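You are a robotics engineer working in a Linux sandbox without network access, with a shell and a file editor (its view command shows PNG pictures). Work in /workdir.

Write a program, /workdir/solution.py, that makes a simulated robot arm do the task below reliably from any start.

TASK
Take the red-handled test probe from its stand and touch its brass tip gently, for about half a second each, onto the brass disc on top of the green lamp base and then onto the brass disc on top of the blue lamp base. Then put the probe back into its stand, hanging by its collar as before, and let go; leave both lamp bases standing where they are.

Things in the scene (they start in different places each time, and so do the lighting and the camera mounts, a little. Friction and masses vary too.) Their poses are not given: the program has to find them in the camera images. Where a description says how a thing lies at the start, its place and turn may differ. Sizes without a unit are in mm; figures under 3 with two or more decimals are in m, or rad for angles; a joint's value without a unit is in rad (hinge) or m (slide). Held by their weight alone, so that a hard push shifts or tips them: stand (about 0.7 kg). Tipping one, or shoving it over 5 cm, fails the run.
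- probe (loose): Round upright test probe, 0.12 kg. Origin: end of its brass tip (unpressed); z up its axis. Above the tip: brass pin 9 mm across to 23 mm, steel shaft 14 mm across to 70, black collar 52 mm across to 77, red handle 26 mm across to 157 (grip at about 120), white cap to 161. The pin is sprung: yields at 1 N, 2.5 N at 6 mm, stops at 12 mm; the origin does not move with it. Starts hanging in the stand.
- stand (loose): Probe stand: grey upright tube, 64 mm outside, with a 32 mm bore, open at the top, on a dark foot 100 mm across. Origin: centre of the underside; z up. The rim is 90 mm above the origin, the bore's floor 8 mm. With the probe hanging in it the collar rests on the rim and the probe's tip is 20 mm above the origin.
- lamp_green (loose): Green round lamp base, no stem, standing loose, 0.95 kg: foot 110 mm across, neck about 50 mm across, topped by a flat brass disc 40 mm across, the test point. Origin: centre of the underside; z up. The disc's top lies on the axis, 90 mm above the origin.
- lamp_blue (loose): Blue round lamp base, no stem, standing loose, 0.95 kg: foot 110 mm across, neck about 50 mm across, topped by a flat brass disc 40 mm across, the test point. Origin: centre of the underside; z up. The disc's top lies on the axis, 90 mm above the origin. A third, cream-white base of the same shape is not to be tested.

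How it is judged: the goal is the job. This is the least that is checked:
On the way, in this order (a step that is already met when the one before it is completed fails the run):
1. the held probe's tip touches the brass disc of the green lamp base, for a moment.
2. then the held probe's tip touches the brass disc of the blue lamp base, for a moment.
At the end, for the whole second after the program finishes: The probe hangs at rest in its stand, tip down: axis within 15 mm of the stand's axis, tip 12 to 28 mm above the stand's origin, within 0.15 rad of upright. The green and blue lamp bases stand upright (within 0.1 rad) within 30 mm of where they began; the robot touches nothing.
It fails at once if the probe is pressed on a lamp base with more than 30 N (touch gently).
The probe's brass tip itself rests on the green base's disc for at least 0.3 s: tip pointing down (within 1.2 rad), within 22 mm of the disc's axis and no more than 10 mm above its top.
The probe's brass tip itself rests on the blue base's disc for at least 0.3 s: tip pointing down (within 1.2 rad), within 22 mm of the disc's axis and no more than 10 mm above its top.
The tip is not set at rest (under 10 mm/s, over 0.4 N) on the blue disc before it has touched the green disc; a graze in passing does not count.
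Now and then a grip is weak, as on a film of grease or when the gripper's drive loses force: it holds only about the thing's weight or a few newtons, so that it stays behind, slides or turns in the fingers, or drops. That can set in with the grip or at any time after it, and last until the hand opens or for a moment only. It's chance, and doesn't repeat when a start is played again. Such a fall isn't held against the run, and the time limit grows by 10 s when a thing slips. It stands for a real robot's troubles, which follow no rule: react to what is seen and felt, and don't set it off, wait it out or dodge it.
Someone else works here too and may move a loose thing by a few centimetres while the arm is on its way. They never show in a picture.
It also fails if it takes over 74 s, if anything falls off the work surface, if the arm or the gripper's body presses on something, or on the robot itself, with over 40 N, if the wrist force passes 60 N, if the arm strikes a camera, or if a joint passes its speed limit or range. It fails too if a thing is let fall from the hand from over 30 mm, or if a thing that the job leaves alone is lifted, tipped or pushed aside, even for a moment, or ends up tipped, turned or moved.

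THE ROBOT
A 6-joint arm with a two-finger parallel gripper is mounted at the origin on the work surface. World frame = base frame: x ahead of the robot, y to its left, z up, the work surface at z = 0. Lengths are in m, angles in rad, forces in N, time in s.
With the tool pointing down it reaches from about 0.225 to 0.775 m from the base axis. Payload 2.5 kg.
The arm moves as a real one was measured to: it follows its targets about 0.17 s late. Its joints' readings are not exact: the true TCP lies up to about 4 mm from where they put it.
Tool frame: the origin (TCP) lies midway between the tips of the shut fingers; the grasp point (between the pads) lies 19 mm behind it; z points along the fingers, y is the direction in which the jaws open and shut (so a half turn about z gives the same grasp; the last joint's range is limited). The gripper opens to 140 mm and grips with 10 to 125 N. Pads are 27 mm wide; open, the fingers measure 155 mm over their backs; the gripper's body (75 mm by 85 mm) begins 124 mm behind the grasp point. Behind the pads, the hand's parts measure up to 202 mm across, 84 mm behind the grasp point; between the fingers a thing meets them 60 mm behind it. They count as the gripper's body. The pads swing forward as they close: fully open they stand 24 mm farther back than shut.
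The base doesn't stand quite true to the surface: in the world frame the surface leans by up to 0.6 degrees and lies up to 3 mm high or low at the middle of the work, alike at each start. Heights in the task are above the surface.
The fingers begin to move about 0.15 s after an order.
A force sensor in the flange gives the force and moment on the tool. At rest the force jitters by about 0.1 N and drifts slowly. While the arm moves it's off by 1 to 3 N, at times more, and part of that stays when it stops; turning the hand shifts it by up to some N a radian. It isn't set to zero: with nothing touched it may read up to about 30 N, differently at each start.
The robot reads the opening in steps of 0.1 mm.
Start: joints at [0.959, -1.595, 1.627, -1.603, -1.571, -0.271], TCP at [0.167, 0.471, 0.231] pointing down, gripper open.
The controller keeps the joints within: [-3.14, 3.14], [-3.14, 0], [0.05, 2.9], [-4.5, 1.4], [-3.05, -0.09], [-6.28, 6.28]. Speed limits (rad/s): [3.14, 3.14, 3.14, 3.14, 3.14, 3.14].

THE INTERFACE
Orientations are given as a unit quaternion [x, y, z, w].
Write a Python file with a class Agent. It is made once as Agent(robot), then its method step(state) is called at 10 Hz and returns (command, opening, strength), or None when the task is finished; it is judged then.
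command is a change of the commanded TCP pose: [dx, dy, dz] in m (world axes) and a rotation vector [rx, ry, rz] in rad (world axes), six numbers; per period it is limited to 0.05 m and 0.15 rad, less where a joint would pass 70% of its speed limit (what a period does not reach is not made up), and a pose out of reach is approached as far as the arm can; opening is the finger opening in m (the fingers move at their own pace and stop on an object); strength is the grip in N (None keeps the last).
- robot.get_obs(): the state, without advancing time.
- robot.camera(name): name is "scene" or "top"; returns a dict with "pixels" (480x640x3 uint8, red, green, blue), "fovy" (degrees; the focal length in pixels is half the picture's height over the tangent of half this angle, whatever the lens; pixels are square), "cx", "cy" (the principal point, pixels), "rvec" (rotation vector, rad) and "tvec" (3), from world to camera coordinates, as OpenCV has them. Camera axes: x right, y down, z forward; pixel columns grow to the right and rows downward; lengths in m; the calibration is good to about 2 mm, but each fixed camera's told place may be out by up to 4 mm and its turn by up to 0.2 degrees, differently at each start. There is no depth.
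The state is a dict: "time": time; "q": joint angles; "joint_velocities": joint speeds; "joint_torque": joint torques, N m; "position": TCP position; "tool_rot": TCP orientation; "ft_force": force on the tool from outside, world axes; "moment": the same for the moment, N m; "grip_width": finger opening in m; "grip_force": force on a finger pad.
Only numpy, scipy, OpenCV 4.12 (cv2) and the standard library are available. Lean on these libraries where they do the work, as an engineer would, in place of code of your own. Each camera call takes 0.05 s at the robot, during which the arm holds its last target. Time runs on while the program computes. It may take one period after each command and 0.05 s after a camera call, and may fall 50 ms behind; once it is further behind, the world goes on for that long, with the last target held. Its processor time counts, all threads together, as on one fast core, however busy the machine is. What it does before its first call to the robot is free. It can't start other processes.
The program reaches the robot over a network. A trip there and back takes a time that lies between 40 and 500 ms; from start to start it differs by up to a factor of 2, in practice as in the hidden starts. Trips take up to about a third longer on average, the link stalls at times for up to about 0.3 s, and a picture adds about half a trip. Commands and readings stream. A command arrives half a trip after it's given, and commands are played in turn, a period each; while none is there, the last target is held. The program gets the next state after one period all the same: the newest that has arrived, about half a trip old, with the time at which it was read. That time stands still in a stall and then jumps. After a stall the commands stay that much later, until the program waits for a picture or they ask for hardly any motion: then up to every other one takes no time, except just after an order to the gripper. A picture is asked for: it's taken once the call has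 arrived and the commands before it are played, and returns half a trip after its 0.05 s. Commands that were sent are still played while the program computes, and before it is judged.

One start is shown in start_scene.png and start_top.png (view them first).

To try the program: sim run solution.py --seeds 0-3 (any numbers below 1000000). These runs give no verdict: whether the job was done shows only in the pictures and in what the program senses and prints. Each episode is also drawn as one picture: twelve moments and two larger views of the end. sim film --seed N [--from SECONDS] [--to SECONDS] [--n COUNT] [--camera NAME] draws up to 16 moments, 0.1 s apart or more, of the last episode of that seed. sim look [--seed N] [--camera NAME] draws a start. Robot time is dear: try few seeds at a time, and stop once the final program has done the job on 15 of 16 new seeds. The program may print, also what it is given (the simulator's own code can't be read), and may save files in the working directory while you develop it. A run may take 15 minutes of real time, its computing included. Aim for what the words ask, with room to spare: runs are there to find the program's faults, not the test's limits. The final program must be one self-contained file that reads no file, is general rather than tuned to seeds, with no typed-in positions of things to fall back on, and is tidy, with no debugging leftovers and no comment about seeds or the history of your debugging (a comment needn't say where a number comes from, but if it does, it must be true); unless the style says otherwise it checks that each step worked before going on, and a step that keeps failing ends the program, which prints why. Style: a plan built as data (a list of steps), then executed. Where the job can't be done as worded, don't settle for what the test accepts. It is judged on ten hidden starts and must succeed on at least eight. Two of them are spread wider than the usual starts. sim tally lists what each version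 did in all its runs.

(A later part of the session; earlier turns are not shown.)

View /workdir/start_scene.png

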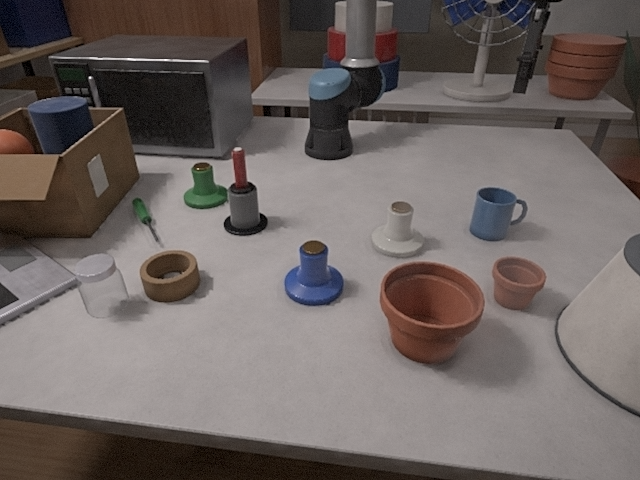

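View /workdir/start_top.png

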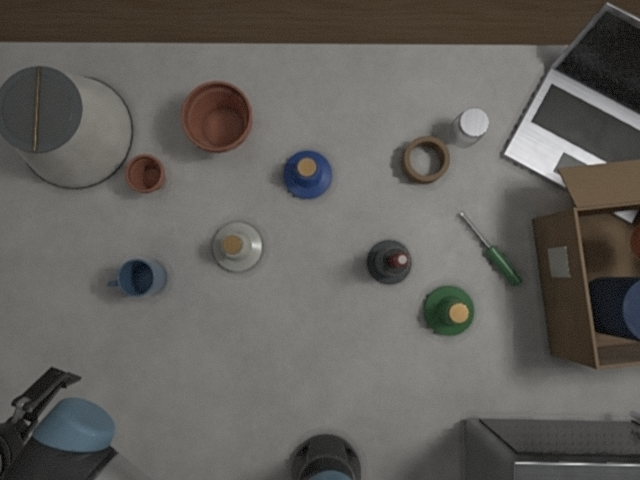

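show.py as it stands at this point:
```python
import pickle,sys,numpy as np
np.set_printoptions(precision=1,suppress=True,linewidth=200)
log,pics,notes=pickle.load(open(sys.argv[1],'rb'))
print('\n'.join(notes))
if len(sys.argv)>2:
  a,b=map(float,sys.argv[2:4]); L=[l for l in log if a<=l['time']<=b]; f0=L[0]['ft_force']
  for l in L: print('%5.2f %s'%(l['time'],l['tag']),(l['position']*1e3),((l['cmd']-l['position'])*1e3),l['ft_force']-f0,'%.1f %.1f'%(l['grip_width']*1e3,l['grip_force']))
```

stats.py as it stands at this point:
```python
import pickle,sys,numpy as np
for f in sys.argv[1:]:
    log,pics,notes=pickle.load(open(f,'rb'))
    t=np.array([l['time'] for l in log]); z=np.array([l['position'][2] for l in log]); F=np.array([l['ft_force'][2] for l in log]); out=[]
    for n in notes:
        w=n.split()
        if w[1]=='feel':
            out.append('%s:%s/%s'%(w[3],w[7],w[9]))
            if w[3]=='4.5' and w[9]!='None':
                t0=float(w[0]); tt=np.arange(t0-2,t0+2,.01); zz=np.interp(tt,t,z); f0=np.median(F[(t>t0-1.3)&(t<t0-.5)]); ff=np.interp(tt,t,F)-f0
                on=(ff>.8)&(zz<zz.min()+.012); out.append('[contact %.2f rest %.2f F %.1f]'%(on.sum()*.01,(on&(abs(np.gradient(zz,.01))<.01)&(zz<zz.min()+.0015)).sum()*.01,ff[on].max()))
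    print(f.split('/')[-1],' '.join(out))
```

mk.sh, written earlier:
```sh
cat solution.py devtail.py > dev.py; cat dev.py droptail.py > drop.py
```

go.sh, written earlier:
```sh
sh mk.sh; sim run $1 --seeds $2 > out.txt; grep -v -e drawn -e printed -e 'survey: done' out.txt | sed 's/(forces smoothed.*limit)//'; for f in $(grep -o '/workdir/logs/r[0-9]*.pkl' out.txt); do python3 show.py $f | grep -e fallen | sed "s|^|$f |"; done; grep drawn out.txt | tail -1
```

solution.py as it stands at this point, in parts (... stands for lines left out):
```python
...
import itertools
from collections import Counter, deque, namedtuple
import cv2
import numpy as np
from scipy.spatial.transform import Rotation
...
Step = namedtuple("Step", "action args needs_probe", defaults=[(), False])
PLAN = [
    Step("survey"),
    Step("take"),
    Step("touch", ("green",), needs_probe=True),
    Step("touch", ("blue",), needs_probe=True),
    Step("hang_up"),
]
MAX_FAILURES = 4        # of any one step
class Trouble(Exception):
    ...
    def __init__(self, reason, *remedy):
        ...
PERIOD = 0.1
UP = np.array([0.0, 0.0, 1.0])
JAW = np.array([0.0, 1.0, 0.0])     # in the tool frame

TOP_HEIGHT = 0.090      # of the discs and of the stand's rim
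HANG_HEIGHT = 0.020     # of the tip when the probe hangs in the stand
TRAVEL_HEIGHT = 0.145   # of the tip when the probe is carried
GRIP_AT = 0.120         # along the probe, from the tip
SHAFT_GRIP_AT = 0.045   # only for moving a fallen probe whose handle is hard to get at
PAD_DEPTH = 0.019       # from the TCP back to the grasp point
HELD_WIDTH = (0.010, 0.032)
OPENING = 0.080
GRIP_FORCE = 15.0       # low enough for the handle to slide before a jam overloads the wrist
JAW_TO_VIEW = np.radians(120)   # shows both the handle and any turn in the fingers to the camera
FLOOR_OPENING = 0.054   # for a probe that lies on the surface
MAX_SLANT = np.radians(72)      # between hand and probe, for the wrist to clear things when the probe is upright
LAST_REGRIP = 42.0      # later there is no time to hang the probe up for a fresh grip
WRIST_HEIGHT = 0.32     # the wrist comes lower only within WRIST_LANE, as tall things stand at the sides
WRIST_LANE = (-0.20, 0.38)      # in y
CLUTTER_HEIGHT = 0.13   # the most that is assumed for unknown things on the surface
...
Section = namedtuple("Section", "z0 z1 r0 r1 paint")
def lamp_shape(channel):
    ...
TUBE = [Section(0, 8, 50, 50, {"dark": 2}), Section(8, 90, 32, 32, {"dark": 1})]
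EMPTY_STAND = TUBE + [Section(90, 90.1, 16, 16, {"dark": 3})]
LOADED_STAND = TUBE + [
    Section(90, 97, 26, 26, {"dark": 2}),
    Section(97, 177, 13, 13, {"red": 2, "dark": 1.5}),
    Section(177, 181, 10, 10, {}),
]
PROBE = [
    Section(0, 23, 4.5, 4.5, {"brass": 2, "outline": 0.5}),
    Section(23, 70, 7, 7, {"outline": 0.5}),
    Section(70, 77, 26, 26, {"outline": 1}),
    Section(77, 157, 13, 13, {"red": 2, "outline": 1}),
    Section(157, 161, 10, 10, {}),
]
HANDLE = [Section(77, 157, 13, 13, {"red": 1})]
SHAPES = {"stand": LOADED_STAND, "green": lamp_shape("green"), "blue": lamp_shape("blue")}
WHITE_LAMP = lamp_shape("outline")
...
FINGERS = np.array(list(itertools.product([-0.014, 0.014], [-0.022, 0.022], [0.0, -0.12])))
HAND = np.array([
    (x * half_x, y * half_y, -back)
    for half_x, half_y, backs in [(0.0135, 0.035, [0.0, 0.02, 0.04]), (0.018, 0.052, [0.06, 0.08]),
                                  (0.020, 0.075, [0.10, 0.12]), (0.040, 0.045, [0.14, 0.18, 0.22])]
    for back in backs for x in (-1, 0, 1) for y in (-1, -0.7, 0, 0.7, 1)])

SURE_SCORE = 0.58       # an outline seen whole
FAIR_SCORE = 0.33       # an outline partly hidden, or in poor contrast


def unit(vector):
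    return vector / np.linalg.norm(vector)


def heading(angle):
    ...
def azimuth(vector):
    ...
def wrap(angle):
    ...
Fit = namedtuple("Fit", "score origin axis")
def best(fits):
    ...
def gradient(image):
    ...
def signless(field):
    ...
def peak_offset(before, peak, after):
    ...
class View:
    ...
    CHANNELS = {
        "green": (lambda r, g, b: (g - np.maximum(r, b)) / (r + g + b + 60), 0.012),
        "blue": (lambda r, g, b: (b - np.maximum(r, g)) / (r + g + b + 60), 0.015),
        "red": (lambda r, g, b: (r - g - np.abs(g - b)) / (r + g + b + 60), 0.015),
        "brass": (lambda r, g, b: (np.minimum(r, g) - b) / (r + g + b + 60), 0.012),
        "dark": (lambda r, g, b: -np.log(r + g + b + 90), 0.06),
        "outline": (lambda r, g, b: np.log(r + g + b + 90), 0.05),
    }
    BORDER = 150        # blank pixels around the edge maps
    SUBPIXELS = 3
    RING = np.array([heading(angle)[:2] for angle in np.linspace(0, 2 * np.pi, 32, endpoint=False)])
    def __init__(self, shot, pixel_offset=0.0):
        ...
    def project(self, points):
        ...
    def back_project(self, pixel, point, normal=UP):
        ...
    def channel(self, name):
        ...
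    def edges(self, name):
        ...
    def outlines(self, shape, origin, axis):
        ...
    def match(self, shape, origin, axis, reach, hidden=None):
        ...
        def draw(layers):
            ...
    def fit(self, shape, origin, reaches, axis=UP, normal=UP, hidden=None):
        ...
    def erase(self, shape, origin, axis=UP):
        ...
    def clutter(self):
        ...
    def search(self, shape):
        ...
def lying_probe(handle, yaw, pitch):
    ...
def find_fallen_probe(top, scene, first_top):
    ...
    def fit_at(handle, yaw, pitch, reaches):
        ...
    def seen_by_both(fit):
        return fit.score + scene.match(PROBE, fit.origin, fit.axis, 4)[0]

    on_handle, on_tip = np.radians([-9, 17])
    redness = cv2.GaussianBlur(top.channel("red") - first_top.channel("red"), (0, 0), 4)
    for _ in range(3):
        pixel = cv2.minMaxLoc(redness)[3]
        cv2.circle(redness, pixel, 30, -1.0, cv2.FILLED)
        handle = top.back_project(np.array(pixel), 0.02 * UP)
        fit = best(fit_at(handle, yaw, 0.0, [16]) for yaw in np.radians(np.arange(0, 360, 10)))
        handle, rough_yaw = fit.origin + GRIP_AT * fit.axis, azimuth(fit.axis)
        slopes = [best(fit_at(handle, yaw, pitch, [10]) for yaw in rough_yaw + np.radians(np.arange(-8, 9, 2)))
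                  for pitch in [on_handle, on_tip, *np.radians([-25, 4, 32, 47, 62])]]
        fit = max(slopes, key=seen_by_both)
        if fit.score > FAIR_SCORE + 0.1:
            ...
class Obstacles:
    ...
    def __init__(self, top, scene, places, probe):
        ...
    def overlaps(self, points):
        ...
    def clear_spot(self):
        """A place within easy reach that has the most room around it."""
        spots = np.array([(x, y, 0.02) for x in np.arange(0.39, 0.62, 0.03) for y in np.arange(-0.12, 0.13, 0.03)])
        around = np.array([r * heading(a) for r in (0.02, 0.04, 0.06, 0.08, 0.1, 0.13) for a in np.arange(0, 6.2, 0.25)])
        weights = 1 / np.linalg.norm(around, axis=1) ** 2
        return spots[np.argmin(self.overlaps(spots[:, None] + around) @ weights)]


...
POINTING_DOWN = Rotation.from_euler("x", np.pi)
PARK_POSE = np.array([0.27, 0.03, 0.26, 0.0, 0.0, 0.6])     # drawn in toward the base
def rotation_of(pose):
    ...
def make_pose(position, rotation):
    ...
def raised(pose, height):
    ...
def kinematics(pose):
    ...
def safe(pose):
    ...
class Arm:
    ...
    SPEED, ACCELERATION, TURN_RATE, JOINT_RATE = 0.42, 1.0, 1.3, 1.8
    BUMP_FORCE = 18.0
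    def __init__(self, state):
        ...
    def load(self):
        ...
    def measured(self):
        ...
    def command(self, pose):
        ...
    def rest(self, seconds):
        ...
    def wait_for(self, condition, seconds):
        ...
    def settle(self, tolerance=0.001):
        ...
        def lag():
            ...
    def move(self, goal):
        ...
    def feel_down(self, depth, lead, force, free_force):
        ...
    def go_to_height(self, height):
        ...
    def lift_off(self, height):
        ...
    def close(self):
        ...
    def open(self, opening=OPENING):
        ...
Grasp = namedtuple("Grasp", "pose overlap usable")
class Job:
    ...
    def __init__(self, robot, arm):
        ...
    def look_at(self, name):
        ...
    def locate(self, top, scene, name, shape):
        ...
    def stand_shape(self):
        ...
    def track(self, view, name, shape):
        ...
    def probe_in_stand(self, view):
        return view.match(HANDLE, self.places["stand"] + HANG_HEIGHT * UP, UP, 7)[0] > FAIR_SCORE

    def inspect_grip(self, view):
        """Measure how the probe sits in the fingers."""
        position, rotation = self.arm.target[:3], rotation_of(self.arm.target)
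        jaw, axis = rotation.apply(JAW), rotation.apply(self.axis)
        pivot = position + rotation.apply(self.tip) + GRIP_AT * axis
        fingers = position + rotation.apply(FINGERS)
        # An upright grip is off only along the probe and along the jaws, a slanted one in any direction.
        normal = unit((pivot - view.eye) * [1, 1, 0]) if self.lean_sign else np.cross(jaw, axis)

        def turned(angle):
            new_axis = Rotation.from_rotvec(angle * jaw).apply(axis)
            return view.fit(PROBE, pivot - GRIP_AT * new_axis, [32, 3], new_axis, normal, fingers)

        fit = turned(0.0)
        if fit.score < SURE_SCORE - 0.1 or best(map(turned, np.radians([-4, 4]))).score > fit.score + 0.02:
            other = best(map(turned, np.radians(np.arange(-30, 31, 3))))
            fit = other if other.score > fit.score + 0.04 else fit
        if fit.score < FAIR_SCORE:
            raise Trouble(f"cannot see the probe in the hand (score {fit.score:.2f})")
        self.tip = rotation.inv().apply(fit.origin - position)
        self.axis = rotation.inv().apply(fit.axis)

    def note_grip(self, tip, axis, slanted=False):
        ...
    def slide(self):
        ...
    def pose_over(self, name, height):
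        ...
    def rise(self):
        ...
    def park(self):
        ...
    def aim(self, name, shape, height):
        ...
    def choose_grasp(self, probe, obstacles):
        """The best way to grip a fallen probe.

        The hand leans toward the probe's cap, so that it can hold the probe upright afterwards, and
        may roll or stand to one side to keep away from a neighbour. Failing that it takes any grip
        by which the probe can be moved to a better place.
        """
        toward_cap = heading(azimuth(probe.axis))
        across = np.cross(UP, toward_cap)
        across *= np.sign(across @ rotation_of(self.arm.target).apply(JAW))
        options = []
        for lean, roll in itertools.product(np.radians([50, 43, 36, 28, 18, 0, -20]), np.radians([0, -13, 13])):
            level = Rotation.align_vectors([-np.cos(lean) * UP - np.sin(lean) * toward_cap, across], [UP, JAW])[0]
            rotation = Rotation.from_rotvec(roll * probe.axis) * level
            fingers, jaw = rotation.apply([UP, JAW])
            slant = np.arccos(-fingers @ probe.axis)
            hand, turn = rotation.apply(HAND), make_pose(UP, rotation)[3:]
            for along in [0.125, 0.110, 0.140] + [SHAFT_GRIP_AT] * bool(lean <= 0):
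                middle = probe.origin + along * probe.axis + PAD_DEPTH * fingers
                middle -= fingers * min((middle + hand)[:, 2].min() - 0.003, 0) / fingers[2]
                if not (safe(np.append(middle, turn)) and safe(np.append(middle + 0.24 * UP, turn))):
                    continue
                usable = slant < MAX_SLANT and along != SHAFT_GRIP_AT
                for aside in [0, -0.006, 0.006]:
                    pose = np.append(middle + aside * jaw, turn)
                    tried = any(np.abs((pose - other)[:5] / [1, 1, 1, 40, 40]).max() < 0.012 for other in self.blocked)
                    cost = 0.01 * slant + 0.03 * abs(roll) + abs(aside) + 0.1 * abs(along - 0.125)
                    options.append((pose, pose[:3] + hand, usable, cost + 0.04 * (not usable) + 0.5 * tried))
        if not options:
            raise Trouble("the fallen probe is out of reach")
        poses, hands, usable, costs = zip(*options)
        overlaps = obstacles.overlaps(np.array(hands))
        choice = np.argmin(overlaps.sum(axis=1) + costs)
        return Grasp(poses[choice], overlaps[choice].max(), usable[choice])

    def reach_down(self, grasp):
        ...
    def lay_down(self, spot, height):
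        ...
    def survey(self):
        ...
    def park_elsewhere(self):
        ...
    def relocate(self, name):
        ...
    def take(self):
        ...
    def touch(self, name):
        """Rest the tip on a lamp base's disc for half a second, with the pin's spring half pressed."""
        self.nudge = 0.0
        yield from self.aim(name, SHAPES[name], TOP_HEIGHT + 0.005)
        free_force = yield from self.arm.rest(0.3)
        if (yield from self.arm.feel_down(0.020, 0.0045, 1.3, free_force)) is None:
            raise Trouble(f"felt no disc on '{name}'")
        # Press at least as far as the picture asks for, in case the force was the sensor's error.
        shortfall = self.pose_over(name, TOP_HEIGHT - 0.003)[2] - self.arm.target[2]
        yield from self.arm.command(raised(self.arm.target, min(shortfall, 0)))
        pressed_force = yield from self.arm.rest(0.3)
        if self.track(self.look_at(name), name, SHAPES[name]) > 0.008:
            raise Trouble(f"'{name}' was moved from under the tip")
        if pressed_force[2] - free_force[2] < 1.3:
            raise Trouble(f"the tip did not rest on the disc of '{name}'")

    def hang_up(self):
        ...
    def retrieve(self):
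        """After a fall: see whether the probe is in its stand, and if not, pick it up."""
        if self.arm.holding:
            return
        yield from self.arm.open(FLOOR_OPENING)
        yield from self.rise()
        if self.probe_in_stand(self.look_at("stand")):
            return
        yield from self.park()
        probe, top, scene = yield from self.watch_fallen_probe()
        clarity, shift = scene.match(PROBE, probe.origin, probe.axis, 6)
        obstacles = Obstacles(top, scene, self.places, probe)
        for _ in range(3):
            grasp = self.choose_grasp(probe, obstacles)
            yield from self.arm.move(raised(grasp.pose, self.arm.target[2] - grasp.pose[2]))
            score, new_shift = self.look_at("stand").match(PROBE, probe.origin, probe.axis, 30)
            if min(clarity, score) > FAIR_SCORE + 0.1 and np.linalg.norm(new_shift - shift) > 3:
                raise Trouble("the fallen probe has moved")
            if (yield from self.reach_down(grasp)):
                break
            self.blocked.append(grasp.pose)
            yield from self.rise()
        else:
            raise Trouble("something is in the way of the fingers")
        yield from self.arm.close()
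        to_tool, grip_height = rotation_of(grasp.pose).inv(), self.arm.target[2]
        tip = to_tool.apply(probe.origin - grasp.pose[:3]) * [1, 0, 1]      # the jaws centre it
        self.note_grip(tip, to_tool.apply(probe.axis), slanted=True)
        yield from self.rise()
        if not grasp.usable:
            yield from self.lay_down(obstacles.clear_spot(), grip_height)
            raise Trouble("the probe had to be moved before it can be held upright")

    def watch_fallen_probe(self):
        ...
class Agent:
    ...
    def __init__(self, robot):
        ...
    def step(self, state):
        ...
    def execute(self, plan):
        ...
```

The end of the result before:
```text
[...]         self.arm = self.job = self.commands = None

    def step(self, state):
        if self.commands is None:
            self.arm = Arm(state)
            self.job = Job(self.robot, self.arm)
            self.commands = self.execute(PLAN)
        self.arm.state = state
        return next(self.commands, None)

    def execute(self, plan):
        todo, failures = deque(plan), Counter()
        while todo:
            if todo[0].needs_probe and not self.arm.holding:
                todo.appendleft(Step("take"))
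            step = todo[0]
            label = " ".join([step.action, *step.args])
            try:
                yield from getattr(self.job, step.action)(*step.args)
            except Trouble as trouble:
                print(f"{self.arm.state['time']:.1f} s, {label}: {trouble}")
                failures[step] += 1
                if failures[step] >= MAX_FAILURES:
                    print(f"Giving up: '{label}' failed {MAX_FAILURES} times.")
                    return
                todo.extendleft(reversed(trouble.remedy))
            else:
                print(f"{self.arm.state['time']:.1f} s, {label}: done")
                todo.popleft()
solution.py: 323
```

```bash
cd /workdir; python3 - <<'E'
s=open('solution.py').read()
def rep(a,b,n=1):
    global s
    assert s.count(a)==n,(s.count(a),a)
    s=s.replace(a,b)
rep('''FAIR_SCORE = 0.33       # an outline partly hidden, or in poor contrast''','''GOOD_SCORE = 0.45       # an outline in poor contrast
FAIR_SCORE = 0.33       # an outline half hidden''')
rep('FAIR_SCORE + 0.1','GOOD_SCORE',2)
rep('SURE_SCORE - 0.1','GOOD_SCORE')
rep('UP, UP, 7)[0] > FAIR_SCORE','UP, UP, 7)[0] > GOOD_SCORE')
rep('''        around = np.array([r * heading(a) for r in (0.02, 0.04, 0.06, 0.08, 0.1, 0.13) for a in np.arange(0, 6.2, 0.25)])''','''        around = np.array([r * heading(a) for r in np.arange(0.02, 0.13, 0.02) for a in np.arange(0, 6.2, 0.25)])''')
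open('solution.py','w').write(s)
E
sh mk.sh; sed 's/+ 0.1 \* abs(along - 0.125)/+ 0.1 * abs(along - 0.125) - 0.2*(along<.05 and self.arm.state["time"]<24)/' drop.py > shaft.py
cat dev.py - > rim.py <<'E'
_hu=Job.hang_up
def _hang(s):
    if not hasattr(s,'bias'):
        s.bias=[.0105,-.014][int(s.places['green'][0]*1e6)%2]; print('bias',s.bias); po=s.pose_over
        s.pose_over=lambda n,h: po(n,h)+np.r_[s.bias*heading(azimuth(s.places[n]-s.scene_eye)),0,0,0]
    yield from _hu(s)
Job.hang_up=_hang
E
sh go.sh shaft.py 12-12;  sh go.sh shaft.py 16-16; sh go.sh rim.py 28-30
```

```text
seed 12: ran (74.05 s, 0.72 s of it while the program computed)
  peaks : {'wrist_N': 29.64, 'joint_speed': 0.51}
    6.4 s, take: done
    forced drop at 7.4
    8.2 s, touch green: the probe is gone from the fingers
    28.4 s, retrieve: the probe had to be moved before it can be held upright
    41.3 s, retrieve: done
    50.3 s, touch green: the tip did not rest on the disc of 'green'
    57.1 s, touch green: done
    66.0 s, touch blue: done
    /workdir/logs/r26689.pkl grip force [ 0.  16.7 18. ] max moved 0.0
1 run
/workdir/logs/r26689.pkl 11.7 fallen sc 0.69 org [509. 264.  38.] yaw -30 pitch -9 grasp [548. 242.  12.] lean 0 overlap 0 usable False
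/workdir/logs/r26689.pkl 32.2 fallen sc 0.71 org [391. -71.  38.] yaw 90 pitch -9 grasp [391.  47.  13.] lean 50 overlap 0 usable True
seed 12 drawn, picture: /workdir/pics/film_53_12.png
seed 16: ran (69.28 s, 0.67 s of it while the program computed)
  peaks : {'wrist_N': 27.3, 'joint_speed': 0.4}
    6.6 s, take: done
    14.1 s, touch green: done
    forced drop at 15.7
    16.5 s, touch blue: the probe is gone from the fingers
    35.7 s, retrieve: the probe had to be moved before it can be held upright
    48.5 s, retrieve: done
    58.0 s, touch blue: done
    67.7 s, hang_up: done
    /workdir/logs/r28341.pkl grip force [ 0.  16.2 16.8] max moved 0.0
1 run
/workdir/logs/r28341.pkl 19.6 fallen sc 0.72 org [265. -66.  38.] yaw -32 pitch -9 grasp [303. -90.  12.] lean 0 overlap 0 usable False
/workdir/logs/r28341.pkl 39.5 fallen sc 0.71 org [389.  16.  38.] yaw 90 pitch -9 grasp [389. 116.  13.] lean 50 overlap 0 usable True
seed 16 drawn, picture: /workdir/pics/film_54_16.png
seed 28: ran (38.83 s, 0.11 s of it while the program computed)
  peaks : {'wrist_N': 15.46, 'joint_speed': 0.3}
    6.5 s, take: done
    13.5 s, touch green: done
    21.4 s, touch blue: done
    bias -0.014
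    27.2 s, hang_up: the probe caught on the stand's rim
    37.2 s, hang_up: done
    /workdir/logs/r29951.pkl grip force [17.2 17.2 17.3] max moved 3.2
seed 29: ran (43.47 s, 0.25 s of it while the program computed)
  peaks : {'wrist_N': 28.63, 'joint_speed': 0.4}
    6.3 s, take: done
    13.5 s, touch green: done
    22.0 s, touch blue: done
    bias 0.0105
    28.6 s, hang_up: the probe caught on the stand's rim
    33.2 s, hang_up: the probe caught on the stand's rim
    41.9 s, hang_up: done
    /workdir/logs/r29950.pkl grip force [17.7 17.7 17.8] max moved 0.0
seed 30: ran (36.31 s, 0.12 s of it while the program computed)
  peaks : {'wrist_N': 14.59, 'joint_speed': 0.31}
    6.3 s, take: done
    12.9 s, touch green: done
    20.3 s, touch blue: done
    bias -0.014
    25.6 s, hang_up: the probe caught on the stand's rim
    34.8 s, hang_up: done
    /workdir/logs/r29952.pkl grip force [17.6 17.6 17.7] max moved 0.0
3 run
seed 30 drawn, picture: /workdir/pics/film_57_30.png
```

```bash
cd /workdir; python3 show.py logs/r26689.pkl 48.3 51 | grep -v track; python3 stats.py logs/r{26689,28341,29951,29950,29952}.pkl
```

```text
2.7 in stand 0.75
6.4 grip tip [ -0.    2.2 101.8] tilt -0 sc [0.76 0.71 0.7 ]
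8.7 in stand 0.01
11.7 fallen sc 0.69 org [509. 264.  38.] yaw -30 pitch -9 grasp [548. 242.  12.] lean 0 overlap 0 usable False
19.0 feel lead 2.5 thr 2.5 max 1.45 felt None
27.5 feel lead 2.5 thr 2.0 max 5.86 felt 11.7
29.5 in stand 0.01
32.2 fallen sc 0.71 org [391. -71.  38.] yaw 90 pitch -9 grasp [391.  47.  13.] lean 50 overlap 0 usable True
38.7 feel lead 2.5 thr 2.5 max 9.86 felt 13.2
44.4 grip tip [-95.4  -3.2  74. ] tilt 49 sc [0.82 0.8  0.76]
48.2 feel lead 7.0 thr 2.2 max 1.38 felt None
48.2 grip tip [-95.4  -3.2  74. ] tilt 49 sc [0.78 0.74 0.73]
49.9 feel lead 4.5 thr 1.3 max 1.59 felt 7.7
51.7 grip tip [-95.6  -3.4  74.1] tilt 49 sc [0.82 0.79 0.76]
55.1 feel lead 7.0 thr 2.2 max 1.68 felt None
55.1 grip tip [-95.3  -3.3  73.9] tilt 49 sc [0.77 0.74 0.73]
56.7 feel lead 4.5 thr 1.3 max 2.06 felt 8.2
60.4 grip tip [-95.8  -3.7  75.4] tilt 49 sc [0.65 0.5  0.46]
63.8 feel lead 7.0 thr 2.2 max 1.52 felt None
63.8 grip tip [-95.4  -3.6  74.8] tilt 49 sc [0.66 0.51 0.53]
65.6 feel lead 4.5 thr 1.3 max 1.41 felt 8.0
68.7 grip tip [-95.2  -3.   75.9] tilt 49 sc [0.75 0.6  0.65]
69.9 grip tip [-95.1  -3.   75.9] tilt 49 sc [0.77 0.63 0.69]
48.66 H [459.4 353.7 215.4] [ 0.1 -0.   0.1] [0. 0. 0.] 24.9 18.1
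48.76 H [459.4 353.7 215.4] [ 0.1 -0.   0.1] [ 0.4 -0.2  0.5] 24.9 18.1
48.87 H [459.4 353.7 215.4] [ 0.1 -0.   0.2] [ 0.2 -0.1  0.3] 24.9 18.1
48.98 H [459.4 353.7 215.4] [ 0.1  0.  -1.3] [-0.2  0.   0.4] 24.9 18.1
49.07 H [459.4 353.7 215.4] [ 0.1  0.  -2.8] [-0.2  0.2  0.4] 24.9 18.1
49.17 H [459.4 353.7 215.3] [ 0.1 -0.  -4.2] [ 0.1  0.3 -0. ] 24.9 18.1
49.27 H [459.4 353.7 214.4] [ 0.1 -0.  -4.5] [0.2 0.3 0.6] 24.9 18.1
49.38 H [459.4 353.7 213.1] [ 0.1 -0.  -4.5] [0.5 0.5 0.5] 24.9 18.1
49.42 H [459.4 353.7 212.4] [ 0.1  0.  -4.5] [0.8 0.6 0.7] 24.9 18.1
49.58 H [459.4 353.7 210.4] [ 0.1  0.  -4. ] [ 0.6  0.  -0.3] 24.9 18.1
49.67 H [459.5 353.7 209.5] [ 0.   0.  -4.5] [-0.1  0.2  1.5] 24.9 18.1
49.77 H [459.5 353.7 208.8] [-0.   0.  -4.5] [0.  0.4 2. ] 24.9 18.1
49.88 H [459.5 353.7 207.8] [-0.  -0.  -3.6] [ 0.4 -0.6  1.8] 24.9 18.1
49.97 H [459.5 353.7 206.7] [-0.  -0.  -2.4] [-0.2 -0.4  2.4] 24.9 18.1
50.07 H [459.6 353.7 205.5] [-0.1  0.  -1.3] [-0.5 -0.1  1.3] 24.9 18.1
50.17 H [459.6 353.7 204.8] [-0.1  0.  -0.6] [-0.3  0.2  1.7] 24.9 18.1
50.27 H [459.6 353.7 204.6] [-0.1  0.   3.1] [-0.3  0.3  2.1] 24.9 18.1
50.75 H [459.6 353.7 204.5] [-0.1  0.  12. ] [-0.6  0.3  1.9] 24.9 18.1
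50.84 H [459.5 353.6 204.6] [-0.   0.  23.9] [0.2 0.6 1.9] 24.9 18.1
50.93 H [459.5 353.6 206.1] [-0.   0.  35.5] [0.6 0.7 0.8] 24.9 18.1
r26689.pkl 2.5:1.45/None 2.5:5.86/11.7 2.5:9.86/13.2 7.0:1.38/None 4.5:1.59/7.7 [contact 1.25 rest 0.78 F 2.0] 7.0:1.68/None 4.5:2.06/8.2 [contact 1.14 rest 0.63 F 3.0] 7.0:1.52/None 4.5:1.41/8.0 [contact 1.20 rest 0.64 F 3.0]
r28341.pkl 7.0:0.74/None 4.5:1.92/7.2 [contact 1.04 rest 0.61 F 2.4] 2.5:0.61/None 2.5:6.02/13.0 2.5:6.65/13.2 7.0:1.67/None 4.5:2.72/7.2 [contact 1.17 rest 0.62 F 3.4] 7.0:0.53/None 1.8:4.78/3.7
r29951.pkl 7.0:1.33/None 4.5:2.09/7.9 [contact 1.30 rest 0.63 F 3.2] 7.0:1.28/None 4.5:2.59/8.5 [contact 1.13 rest 0.64 F 3.0] 7.0:2.94/14.5 7.0:1.30/None 1.8:5.64/4.6
r29950.pkl 7.0:1.32/None 4.5:2.50/4.1 [contact 0.97 rest 0.55 F 2.5] 7.0:1.20/None 4.5:2.07/12.8 [contact 1.21 rest 0.55 F 3.1] 7.0:12.17/31.0 7.0:3.34/16.7 7.0:1.53/None 1.8:4.58/4.2
r29952.pkl 7.0:1.01/None 4.5:1.81/6.2 [contact 1.03 rest 0.58 F 3.0] 7.0:1.27/None 4.5:1.78/7.8 [contact 1.23 rest 0.58 F 3.5] 7.0:2.54/14.1 7.0:0.40/None 1.8:5.45/4.7
```

```bash
cd /workdir; python3 - <<'E'
s=open('solution.py').read()
s=s.replace('if pressed_force[2] - free_force[2] < 1.3:','if pressed_force[2] - free_force[2] < PIN_FORCE:')
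s=s.replace('feel_down(0.020, 0.0045, 1.3, free_force)','feel_down(0.020, 0.0045, PIN_FORCE + 0.3, free_force)')
s=s.replace('PAD_DEPTH = 0.019','PIN_FORCE = 1.0         # at which the pin begins to yield\nPAD_DEPTH = 0.019')
open('solution.py','w').write(s)
E
sed -n 318,560p solution.py; sim run solution.py --seeds 1000-1007 > f1.txt; sed 's/(forces smoothed.*limit)//' f1.txt | grep -v -e printed -e survey:.done
```

```text
                profile = np.interp(distance, [min(s.r1, s.r0 - 1), s.r0], [s.z1, s.z0], right=0)
                heights = np.maximum(heights, 1e-3 * profile)
        return np.maximum(heights - points[..., 2], 0)

    def clear_spot(self):
        """A place within easy reach that has the most room around it."""
        spots = np.array([(x, y, 0.02) for x in np.arange(0.39, 0.62, 0.03) for y in np.arange(-0.12, 0.13, 0.03)])
        around = np.array([r * heading(a) for r in np.arange(0.02, 0.13, 0.02) for a in np.arange(0, 6.2, 0.25)])
        weights = 1 / np.linalg.norm(around, axis=1) ** 2
        return spots[np.argmin(self.overlaps(spots[:, None] + around) @ weights)]


# ------------------------------------------------------------------ the arm

# A pose is [x, y, z, lean x, lean y, yaw]: the TCP, and the tool's turn from pointing straight
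# down, as a yaw followed by a lean about a level axis. Straight lines in it make tame paths.
POINTING_DOWN = Rotation.from_euler("x", np.pi)
PARK_POSE = np.array([0.27, 0.03, 0.26, 0.0, 0.0, 0.6])     # drawn in toward the base


def rotation_of(pose):
    return Rotation.from_rotvec([pose[3], pose[4], 0]) * Rotation.from_euler("z", pose[5]) * POINTING_DOWN


def make_pose(position, rotation):
    lean = Rotation.align_vectors(rotation.apply(UP), -UP)[0]
    yaw = azimuth((lean.inv() * rotation).apply([1, 0, 0]))
    return np.array([*position, *lean.as_rotvec()[:2], yaw])


def raised(pose, height):
    return pose + [0, 0, height, 0, 0, 0]


def kinematics(pose):
    """Joint angles (UR5e geometry, elbow up; the last up to a constant; NaN out of reach) and the wrist's corners."""
    upper, fore, shoulder, offset, wrist, tool = 0.425, 0.3922, 0.1625, 0.1333, 0.0997, 0.3434
    x_axis, y_axis, z_axis = rotation_of(pose).as_matrix().T
    centre = pose[:3] - tool * z_axis
    with np.errstate(invalid="ignore"):
        base = azimuth(centre) - np.arcsin(offset / np.hypot(*centre[:2]))
        outward, left = heading(base), heading(base + np.pi / 2)
        link = unit(np.cross(z_axis, left))
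        corner = centre - wrist * link
        far, high = corner @ outward, corner[2] - shoulder
        elbow = np.arccos((far ** 2 + high ** 2 - upper ** 2 - fore ** 2) / (2 * upper * fore))
    lift = -np.arctan2(high, far) - np.arctan2(fore * np.sin(elbow), upper + fore * np.cos(elbow))
    pitch = -np.pi / 2 - np.arctan2(link[2], link @ outward) - lift - elbow
    joints = np.array([base, lift, elbow, pitch, -np.arccos(z_axis @ left), np.arctan2(link @ x_axis, link @ y_axis)])
    return joints, np.array([centre, corner, corner - offset * left])


def safe(pose):
    """Whether the joints are well inside their ranges, and the wrist is high or else within its lane."""
    joints, wrist = kinematics(pose)
    in_range = (joints[1:5] > [-3.0, 0.3, -4.2, -2.95]) & (joints[1:5] < [-0.15, 2.55, 0.3, -0.19])
    clear = (wrist[:, 2] > WRIST_HEIGHT) | ((wrist[:, 1] > WRIST_LANE[0]) & (wrist[:, 1] < WRIST_LANE[1]))
    return in_range.all() and clear.all()


class Arm:
    """Motions, as generators of commands. `state` is kept fresh by the Agent."""

    SPEED, ACCELERATION, TURN_RATE, JOINT_RATE = 0.42, 1.0, 1.3, 1.8
    BUMP_FORCE = 18.0

    def __init__(self, state):
        self.state = state
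        self.target = self.measured()
        self.opening = OPENING
        self.holding = False
        self.force_offset = np.array(state["ft_force"])     # follows the sensor's drift slowly

    def load(self):
        return np.linalg.norm(self.state["ft_force"] - self.force_offset)

    def measured(self):
        return make_pose(self.state["position"], Rotation.from_quat(self.state["tool_rot"]))

    def command(self, pose):
        """Send one period's motion, then make sure that what was held still is."""
        turn = (rotation_of(pose) * rotation_of(self.target).inv()).as_rotvec()
        change = np.append(pose[:3] - self.target[:3], turn)
        self.target = pose
        yield change, self.opening, GRIP_FORCE
        self.force_offset += np.clip(self.state["ft_force"] - self.force_offset, -0.4, 0.4)
        if self.holding and self.state["grip_width"] < HELD_WIDTH[0]:
            self.holding = False
            raise Trouble("the probe is gone from the fingers", Step("retrieve"))

    def rest(self, seconds):
        """Stand still; return the mean force."""
        forces = []
        for _ in range(round(seconds / PERIOD)):
            yield from self.command(self.target)
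            forces.append(self.state["ft_force"])
        return np.mean(forces, axis=0)

    def wait_for(self, condition, seconds):
        for _ in range(round(seconds / PERIOD)):
            if condition():
                break
            yield from self.command(self.target)
        return condition()

    def settle(self, tolerance=0.001):
        """Wait for the arm to catch up with its target; lift off if something stops it."""
        def lag():
            return np.linalg.norm(self.state["position"] - self.target[:3])

        yield from self.wait_for(lambda: lag() < tolerance or self.load() > self.BUMP_FORCE, 2.0)
        if self.load() > self.BUMP_FORCE:
            yield from self.lift_off(self.state["position"][2] + 0.005)
            raise Trouble("the hand bumped into something")
        if lag() > 0.005:
            self.target = self.measured()
            raise Trouble("the arm did not reach its target")

    def move(self, goal):
        """Go smoothly and straight to a pose, more gently with a weak grip; back off if something is bumped."""
        start, change = self.target, goal - self.target
        change[5] = wrap(change[5])
        distance = np.linalg.norm(change[:3])
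        joints = np.array([kinematics(start + share * change)[0] for share in np.linspace(0, 1, 9)])
        if np.isnan(joints).any():
            raise Trouble("a pose is out of reach")
        joint_travel = 8 * np.abs(wrap(np.diff(joints, axis=0))).max()
        weak = self.holding and self.state["grip_force"] < GRIP_FORCE / 2
        seconds = max(np.sqrt(6 * distance / self.ACCELERATION) * (1.6 if weak else 1), 1.5 * distance / self.SPEED,
                      1.5 * np.linalg.norm(change[3:]) / self.TURN_RATE, 1.5 * joint_travel / self.JOINT_RATE)
        limit = max(self.BUMP_FORCE, self.load() + 5)
        shares = np.linspace(0, 1, int(seconds / PERIOD) + 2)[1:]
        path = [start + change * share ** 2 * (3 - 2 * share) for share in shares]
        for count, pose in enumerate(path):
            yield from self.command(pose)
            if self.load() > limit:
                for earlier in reversed([start, *path[:count]][-7:]):
                    yield from self.command(earlier)
                raise Trouble("the hand bumped into something")

    def feel_down(self, depth, lead, force, free_force):
        """Sink by up to `depth`; return the TCP height at which `force` more than `free_force` was felt, or None.

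        The target never gets more than `lead` below the last reading, which bounds the overshoot
        however late the readings come.
        """
        floor = self.target[2] - depth
        lifts = deque([0.0, 0.0], maxlen=2)
        for _ in range(30 + int(10 * depth / lead)):
            height = self.state["position"][2]
            lifts.append(self.state["ft_force"][2] - free_force[2])
            if min(lifts) > force or lifts[-1] > force + 2.0:
                return height
            if height < floor + 0.0006:
                return None
            step = min(max(floor, height - lead, self.target[2] - lead / 3) - self.target[2], 0)
            yield from self.command(raised(self.target, step))
        raise Trouble("the arm does not sink")

    def go_to_height(self, height):
        yield from self.move(raised(self.target, height - self.target[2]))

    def lift_off(self, height):
        """Ease a contact at once by going to a TCP height close by."""
        yield from self.command(raised(self.target, height - self.target[2]))
        yield from self.wait_for(lambda: self.state["position"][2] > height - 0.001 and self.load() < 8, 1.5)

    def close(self):
        self.opening = 0.0
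        yield from self.wait_for(lambda: self.state["grip_width"] < HELD_WIDTH[1], 2.5)
        yield from self.rest(0.3)
        if not HELD_WIDTH[0] < self.state["grip_width"] < HELD_WIDTH[1]:
            raise Trouble("the fingers did not close on the probe")
        self.holding = True

    def open(self, opening=OPENING):
        self.holding, self.opening = False, opening
        if not (yield from self.wait_for(lambda: self.state["grip_width"] > opening - 0.005, 2.5)):
            raise Trouble("the fingers did not open")


# ------------------------------------------------------------------ the steps

# For a fallen probe: the hand's pose, how far above that pose it may meet something, and whether
# the probe can be held upright in this grip.
Grasp = namedtuple("Grasp", "pose overlap usable")


class Job:
    """What is known of the scene, and the steps that act on it."""

    def __init__(self, robot, arm):
        self.robot, self.arm = robot, arm
        self.places = {}        # thing: its origin
        self.offsets = {}       # thing: pixels by which the scene camera differs from the top one there
        self.clarity = {}       # thing: its score in the scene camera when it was located
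        self.first_top = self.scene_eye = None
        self.tip = self.axis = None     # of the held probe, in the tool frame
        self.gripped_length = None      # from the TCP to the tip, along the probe, when it was gripped
        self.lean_sign = 0              # nonzero while the hand holds the probe at a slant
        self.nudges = itertools.cycle([0.008, -0.008, 0.0])
        self.nudge = 0.0                # along the line of sight, where the camera judges worst
        self.blocked = []               # grasps of a fallen probe that met an obstacle
        self.parks = deque([PARK_POSE, arm.target])     # the first is in use

    # -- looking

    def look_at(self, name):
        return View(self.robot.camera("scene"), self.offsets[name])

    def locate(self, top, scene, name, shape):
        fit = top.search(shape)
        if fit.score < SURE_SCORE:
            raise Trouble(f"cannot find '{name}' (score {fit.score:.2f})", Step("park_elsewhere"))
        self.places[name] = fit.origin
        self.clarity[name], shift = scene.match(shape, fit.origin, UP, 12)
        self.offsets[name] = shift if self.clarity[name] > FAIR_SCORE else self.offsets.get("stand", np.zeros(2))

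    def stand_shape(self):
        return EMPTY_STAND if self.arm.holding else LOADED_STAND

    def track(self, view, name, shape):
        """Bring a thing's place up to date from the scene camera; return how far it has moved."""
        fingers = self.arm.target[:3] + rotation_of(self.arm.target).apply(FINGERS) if self.arm.holding else None
        near = view.fit(shape, self.places[name], [3], hidden=fingers)
        far = view.fit(shape, self.places[name], [45, 4], hidden=fingers)
        fit = far if far.score > near.score + 0.05 else near
        if fit.score < 0.5 * self.clarity[name]:
            raise Trouble(f"lost sight of '{name}' (score {fit.score:.2f})", Step("relocate", (name,)))
        moved = np.linalg.norm(fit.origin - self.places[name])
        if moved < 0.003 or fit.score < FAIR_SCORE:
            return 0.0
        self.places[name] = fit.origin
        return moved

    def probe_in_stand(self, view):
        return view.match(HANDLE, self.places["stand"] + HANG_HEIGHT * UP, UP, 7)[0] > GOOD_SCORE

    def inspect_grip(self, view):
        """Measure how the probe sits in the fingers."""
        position, rotation = self.arm.target[:3], rotation_of(self.arm.target)
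        jaw, axis = rotation.apply(JAW), rotation.apply(self.axis)
        pivot = position + rotation.apply(self.tip) + GRIP_AT * axis
seed 1000: ran (34.19 s, 0.11 s of it while the program computed)
  peaks : {'wrist_N': 12.96, 'joint_speed': 0.31}
    6.3 s, take: done
    14.1 s, touch green: done
    21.8 s, touch blue: done
    32.6 s, hang_up: done
seed 1001: ran (35.85 s, 0.12 s of it while the program computed)
  peaks : {'wrist_N': 19.77, 'joint_speed': 0.36}
    6.9 s, take: done
    14.3 s, touch green: done
    22.9 s, touch blue: done
    34.2 s, hang_up: done
seed 1002: ran (34.08 s, 0.14 s of it while the program computed)
  peaks : {'wrist_N': 19.94, 'joint_speed': 0.37}
    6.4 s, take: done
    13.1 s, touch green: done
    21.4 s, touch blue: done
    32.6 s, hang_up: done
seed 1003: ran (36.06 s, 0.12 s of it while the program computed)
  peaks : {'wrist_N': 15.54, 'joint_speed': 0.32}
    7.0 s, take: done
    14.3 s, touch green: done
    23.1 s, touch blue: done
    34.4 s, hang_up: done
seed 1004: ran (33.98 s, 0.12 s of it while the program computed)
  peaks : {'wrist_N': 18.79, 'joint_speed': 0.37}
    6.4 s, take: done
    14.1 s, touch green: done
    22.3 s, touch blue: done
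    32.4 s, hang_up: done
seed 1005: ran (35.3 s, 0.13 s of it while the program computed)
  peaks : {'wrist_N': 14.38, 'joint_speed': 0.34}
    6.8 s, take: done
    14.0 s, touch green: done
    22.4 s, touch blue: done
    33.7 s, hang_up: done
seed 1006: ran (34.73 s, 0.14 s of it while the program computed)
  peaks : {'wrist_N': 14.96, 'joint_speed': 0.3}
    6.8 s, take: done
    14.0 s, touch green: done
    22.3 s, touch blue: done
    33.2 s, hang_up: done
seed 1007: ran (32.07 s, 0.12 s of it while the program computed)
  peaks : {'wrist_N': 17.88, 'joint_speed': 0.42}
    6.4 s, take: done
    13.1 s, touch green: done
    20.6 s, touch blue: done
    30.5 s, hang_up: done
seed 1000 drawn, picture: /workdir/pics/film_65_1000.png
seed 1001 drawn, picture: /workdir/pics/film_65_1001.png
seed 1002 drawn, picture: /workdir/pics/film_65_1002.png
seed 1003 drawn, picture: /workdir/pics/film_65_1003.png
seed 1004 drawn, picture: /workdir/pics/film_65_1004.png
seed 1005 drawn, picture: /workdir/pics/film_65_1005.png
seed 1006 drawn, picture: /workdir/pics/film_65_1006.png
seed 1007 drawn, picture: /workdir/pics/film_65_1007.png
8 run
```

```bash
cd /workdir; sim run solution.py --seeds 1008-1015 > f2.txt; sed 's/(forces smoothed.*limit)//' f2.txt | grep -v -e printed -e survey:.done -e drawn
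cat > verify.py <<'E'
import re,subprocess,cv2,numpy as np,sys
txt=''.join(open(f).read() for f in sys.argv[1:]); tiles=[]
for m in re.finditer(r'seed (\d+): ran \(([\d.]+) s(.*?)(?=\nseed )',txt,re.S):
    sd,end,body=m[1],float(m[2]),m[3]; r=[]
    for k,t in [(k,float(re.findall(r'([\d.]+) s, touch %s: done'%k,body)[-1])+.15) for k in('green','blue')]+[('end',end-.05)]:
        o=subprocess.run(f'sim film --seed {sd} --from {t:.2f} --to {t:.2f} --n 1 --camera scene',shell=True,capture_output=True,text=True).stdout
        im=cv2.imread(o.split()[-1]); im=cv2.resize(im,(640,480),interpolation=cv2.INTER_AREA) if im.shape[1]/im.shape[0]<1.4 else cv2.resize(im[:,:im.shape[0]*4//3],(640,480))
        b,g,rr=cv2.split(im.astype('f4')); red=cv2.GaussianBlur((rr-g-abs(g-b)*1.5)/(rr+g+b+60),(0,0),2.5); red[:110]=0; red[:,:60]=0; red[:,520:]=0
        x,y=cv2.minMaxLoc(red)[3]
        c=cv2.resize(cv2.getRectSubPix(im,(70,130),(x,y+35)),(160,297),interpolation=cv2.INTER_CUBIC); cv2.putText(c,sd+' '+k,(2,14),0,.45,(0,255,255)); r.append(c)
    tiles.append(np.hstack(r))
while len(tiles)%4: tiles.append(tiles[0]*0)
cv2.imwrite('z.png',np.vstack([np.hstack(tiles[i:i+4]) for i in range(0,len(tiles),4)]))
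E
python3 verify.py f1.txt f2.txt; sim tally | tail -3
```

View /workdir/z.png

```text
seed 1008: ran (34.68 s, 0.07 s of it while the program computed)
  peaks : {'wrist_N': 15.2, 'joint_speed': 0.31}
    6.6 s, take: done
    13.9 s, touch green: done
    22.4 s, touch blue: done
    33.1 s, hang_up: done
seed 1009: ran (35.52 s, 0.12 s of it while the program computed)
  peaks : {'wrist_N': 2.31, 'joint_speed': 0.32}
    5.3 s, take: the probe is gone from the fingers
    5.8 s, retrieve: done
    10.4 s, take: done
    16.9 s, touch green: done
    24.3 s, touch blue: done
    34.0 s, hang_up: done
seed 1010: ran (31.79 s, 0.13 s of it while the program computed)
  peaks : {'wrist_N': 13.61, 'joint_speed': 0.37}
    6.0 s, take: done
    12.7 s, touch green: done
    20.1 s, touch blue: done
    30.2 s, hang_up: done
seed 1011: ran (33.73 s, 0.14 s of it while the program computed)
  peaks : {'wrist_N': 15.33, 'joint_speed': 0.35}
    6.8 s, take: done
    13.5 s, touch green: done
    21.6 s, touch blue: done
    32.2 s, hang_up: done
seed 1012: ran (32.86 s, 0.07 s of it while the program computed)
  peaks : {'wrist_N': 11.73, 'joint_speed': 0.34}
    6.2 s, take: done
    13.4 s, touch green: done
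    20.7 s, touch blue: done
    31.3 s, hang_up: done
seed 1013: ran (33.82 s, 0.08 s of it while the program computed)
  peaks : {'wrist_N': 12.75, 'joint_speed': 0.3}
    6.7 s, take: done
    13.9 s, touch green: done
    21.8 s, touch blue: done
    32.3 s, hang_up: done
seed 1014: ran (35.97 s, 0.1 s of it while the program computed)
  peaks : {'wrist_N': 13.41, 'joint_speed': 0.37}
    7.0 s, take: done
    15.2 s, touch green: done
    23.6 s, touch blue: done
    34.4 s, hang_up: done
seed 1015: ran (34.3 s, 0.15 s of it while the program computed)
  peaks : {'wrist_N': 20.08, 'joint_speed': 0.34}
    6.5 s, take: done
    13.7 s, touch green: done
    22.0 s, touch blue: done
    32.8 s, hang_up: done
8 run
version 11, shaft.py: 2 runs, on seeds 12,16; peak wrist force 30 N, highest fall 122 mm, largest shift of a thing to be left alone 0 mm
version 12, rim.py: 3 runs, on seeds 28-30; peak wrist force 29 N, highest fall 0 mm, largest shift of a thing to be left alone 0 mm
version 13, solution.py as it stands: 16 runs, on seeds 1000-1015; peak wrist force 20 N, highest fall 0 mm, largest shift of a thing to be left alone 0 mm
```

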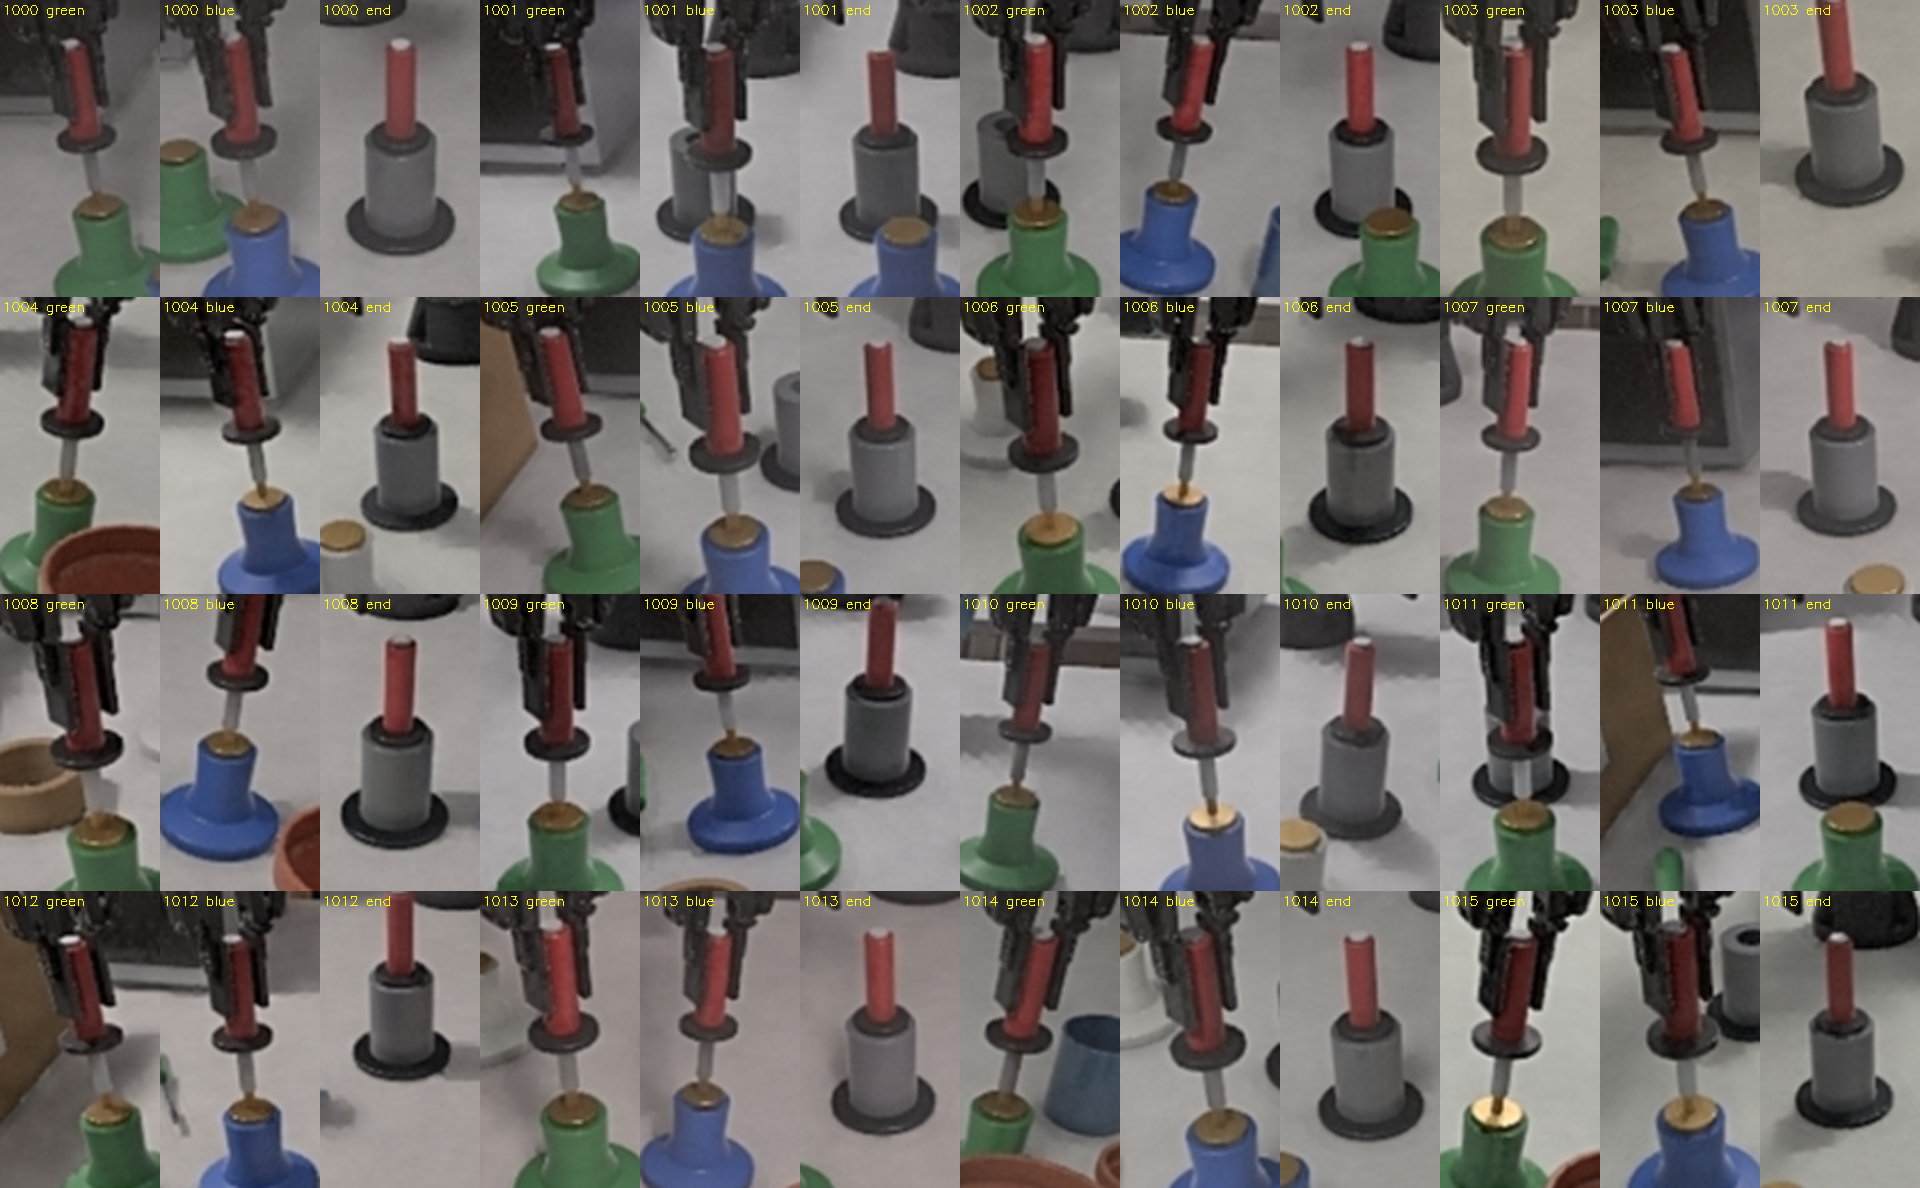

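```bash
cd /workdir; sim tally; mkdir -p dev && mv data logs *.txt *.sh m_*.png z.png dev/ && for f in *.py; do [ $f = solution.py ] || mv $f dev/; done; rm -rf __pycache__; ls; awk 'length>120' solution.py | wc -l; grep -n -i -e seed -e 'open(' -e todo solution.py
```

```text
versions 1-1: 2 runs
version 2, grab.py: 12 runs, on seeds 0-11; peak wrist force 0 N, highest fall 0 mm, largest shift of a thing to be left alone 0 mm
version 3, exp1.py: 4 runs, on seeds 0-3; peak wrist force 30 N, highest fall 0 mm, largest shift of a thing to be left alone 0 mm
version 4, dev.py: 4 runs, on seeds 3-6; peak wrist force 15 N, highest fall 0 mm, largest shift of a thing to be left alone 0 mm
version 5, drop.py: 4 runs, on seeds 7-10; peak wrist force 19 N, highest fall 95 mm, largest shift of a thing to be left alone 0 mm
version 6, drop.py: 6 runs, on seeds 11-16; peak wrist force 57 N, highest fall 126 mm, largest shift of a thing to be left alone 0 mm
version 7, mu.py: 4 runs, on seeds 20-23; peak wrist force 45 N, highest fall 0 mm, largest shift of a thing to be left alone 0 mm
version 8, drop.py: 6 runs, on seeds 11-16; peak wrist force 50 N, highest fall 130 mm, largest shift of a thing to be left alone 3 mm
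version 9, drop.py: 6 runs, on seeds 13-18; peak wrist force 30 N, highest fall 130 mm, largest shift of a thing to be left alone 1 mm
version 10, move.py: 4 runs, on seeds 24-27; peak wrist force 19 N, highest fall 0 mm, largest shift of a thing to be left alone 0 mm
version 11, shaft.py: 2 runs, on seeds 12,16; peak wrist force 30 N, highest fall 122 mm, largest shift of a thing to be left alone 0 mm
version 12, rim.py: 3 runs, on seeds 28-30; peak wrist force 29 N, highest fall 0 mm, largest shift of a thing to be left alone 0 mm
version 13, solution.py as it stands: 16 runs, on seeds 1000-1015; peak wrist force 20 N, highest fall 0 mm, largest shift of a thing to be left alone 0 mm
dev
pics
solution.py
start_scene.png
start_top.png
0
493:    def open(self, opening=OPENING):
701:        yield from self.arm.open(FLOOR_OPENING)
731:        yield from self.arm.open()
783:            yield from self.arm.open()
795:        yield from self.arm.open(FLOOR_OPENING)
854:        todo, failures = deque(plan), Counter()
855:        while todo:
856:            if todo[0].needs_probe and not self.arm.holding:
857:                todo.appendleft(Step("take"))
858:            step = todo[0]
868:                todo.extendleft(reversed(trouble.remedy))
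871:                todo.popleft()
```

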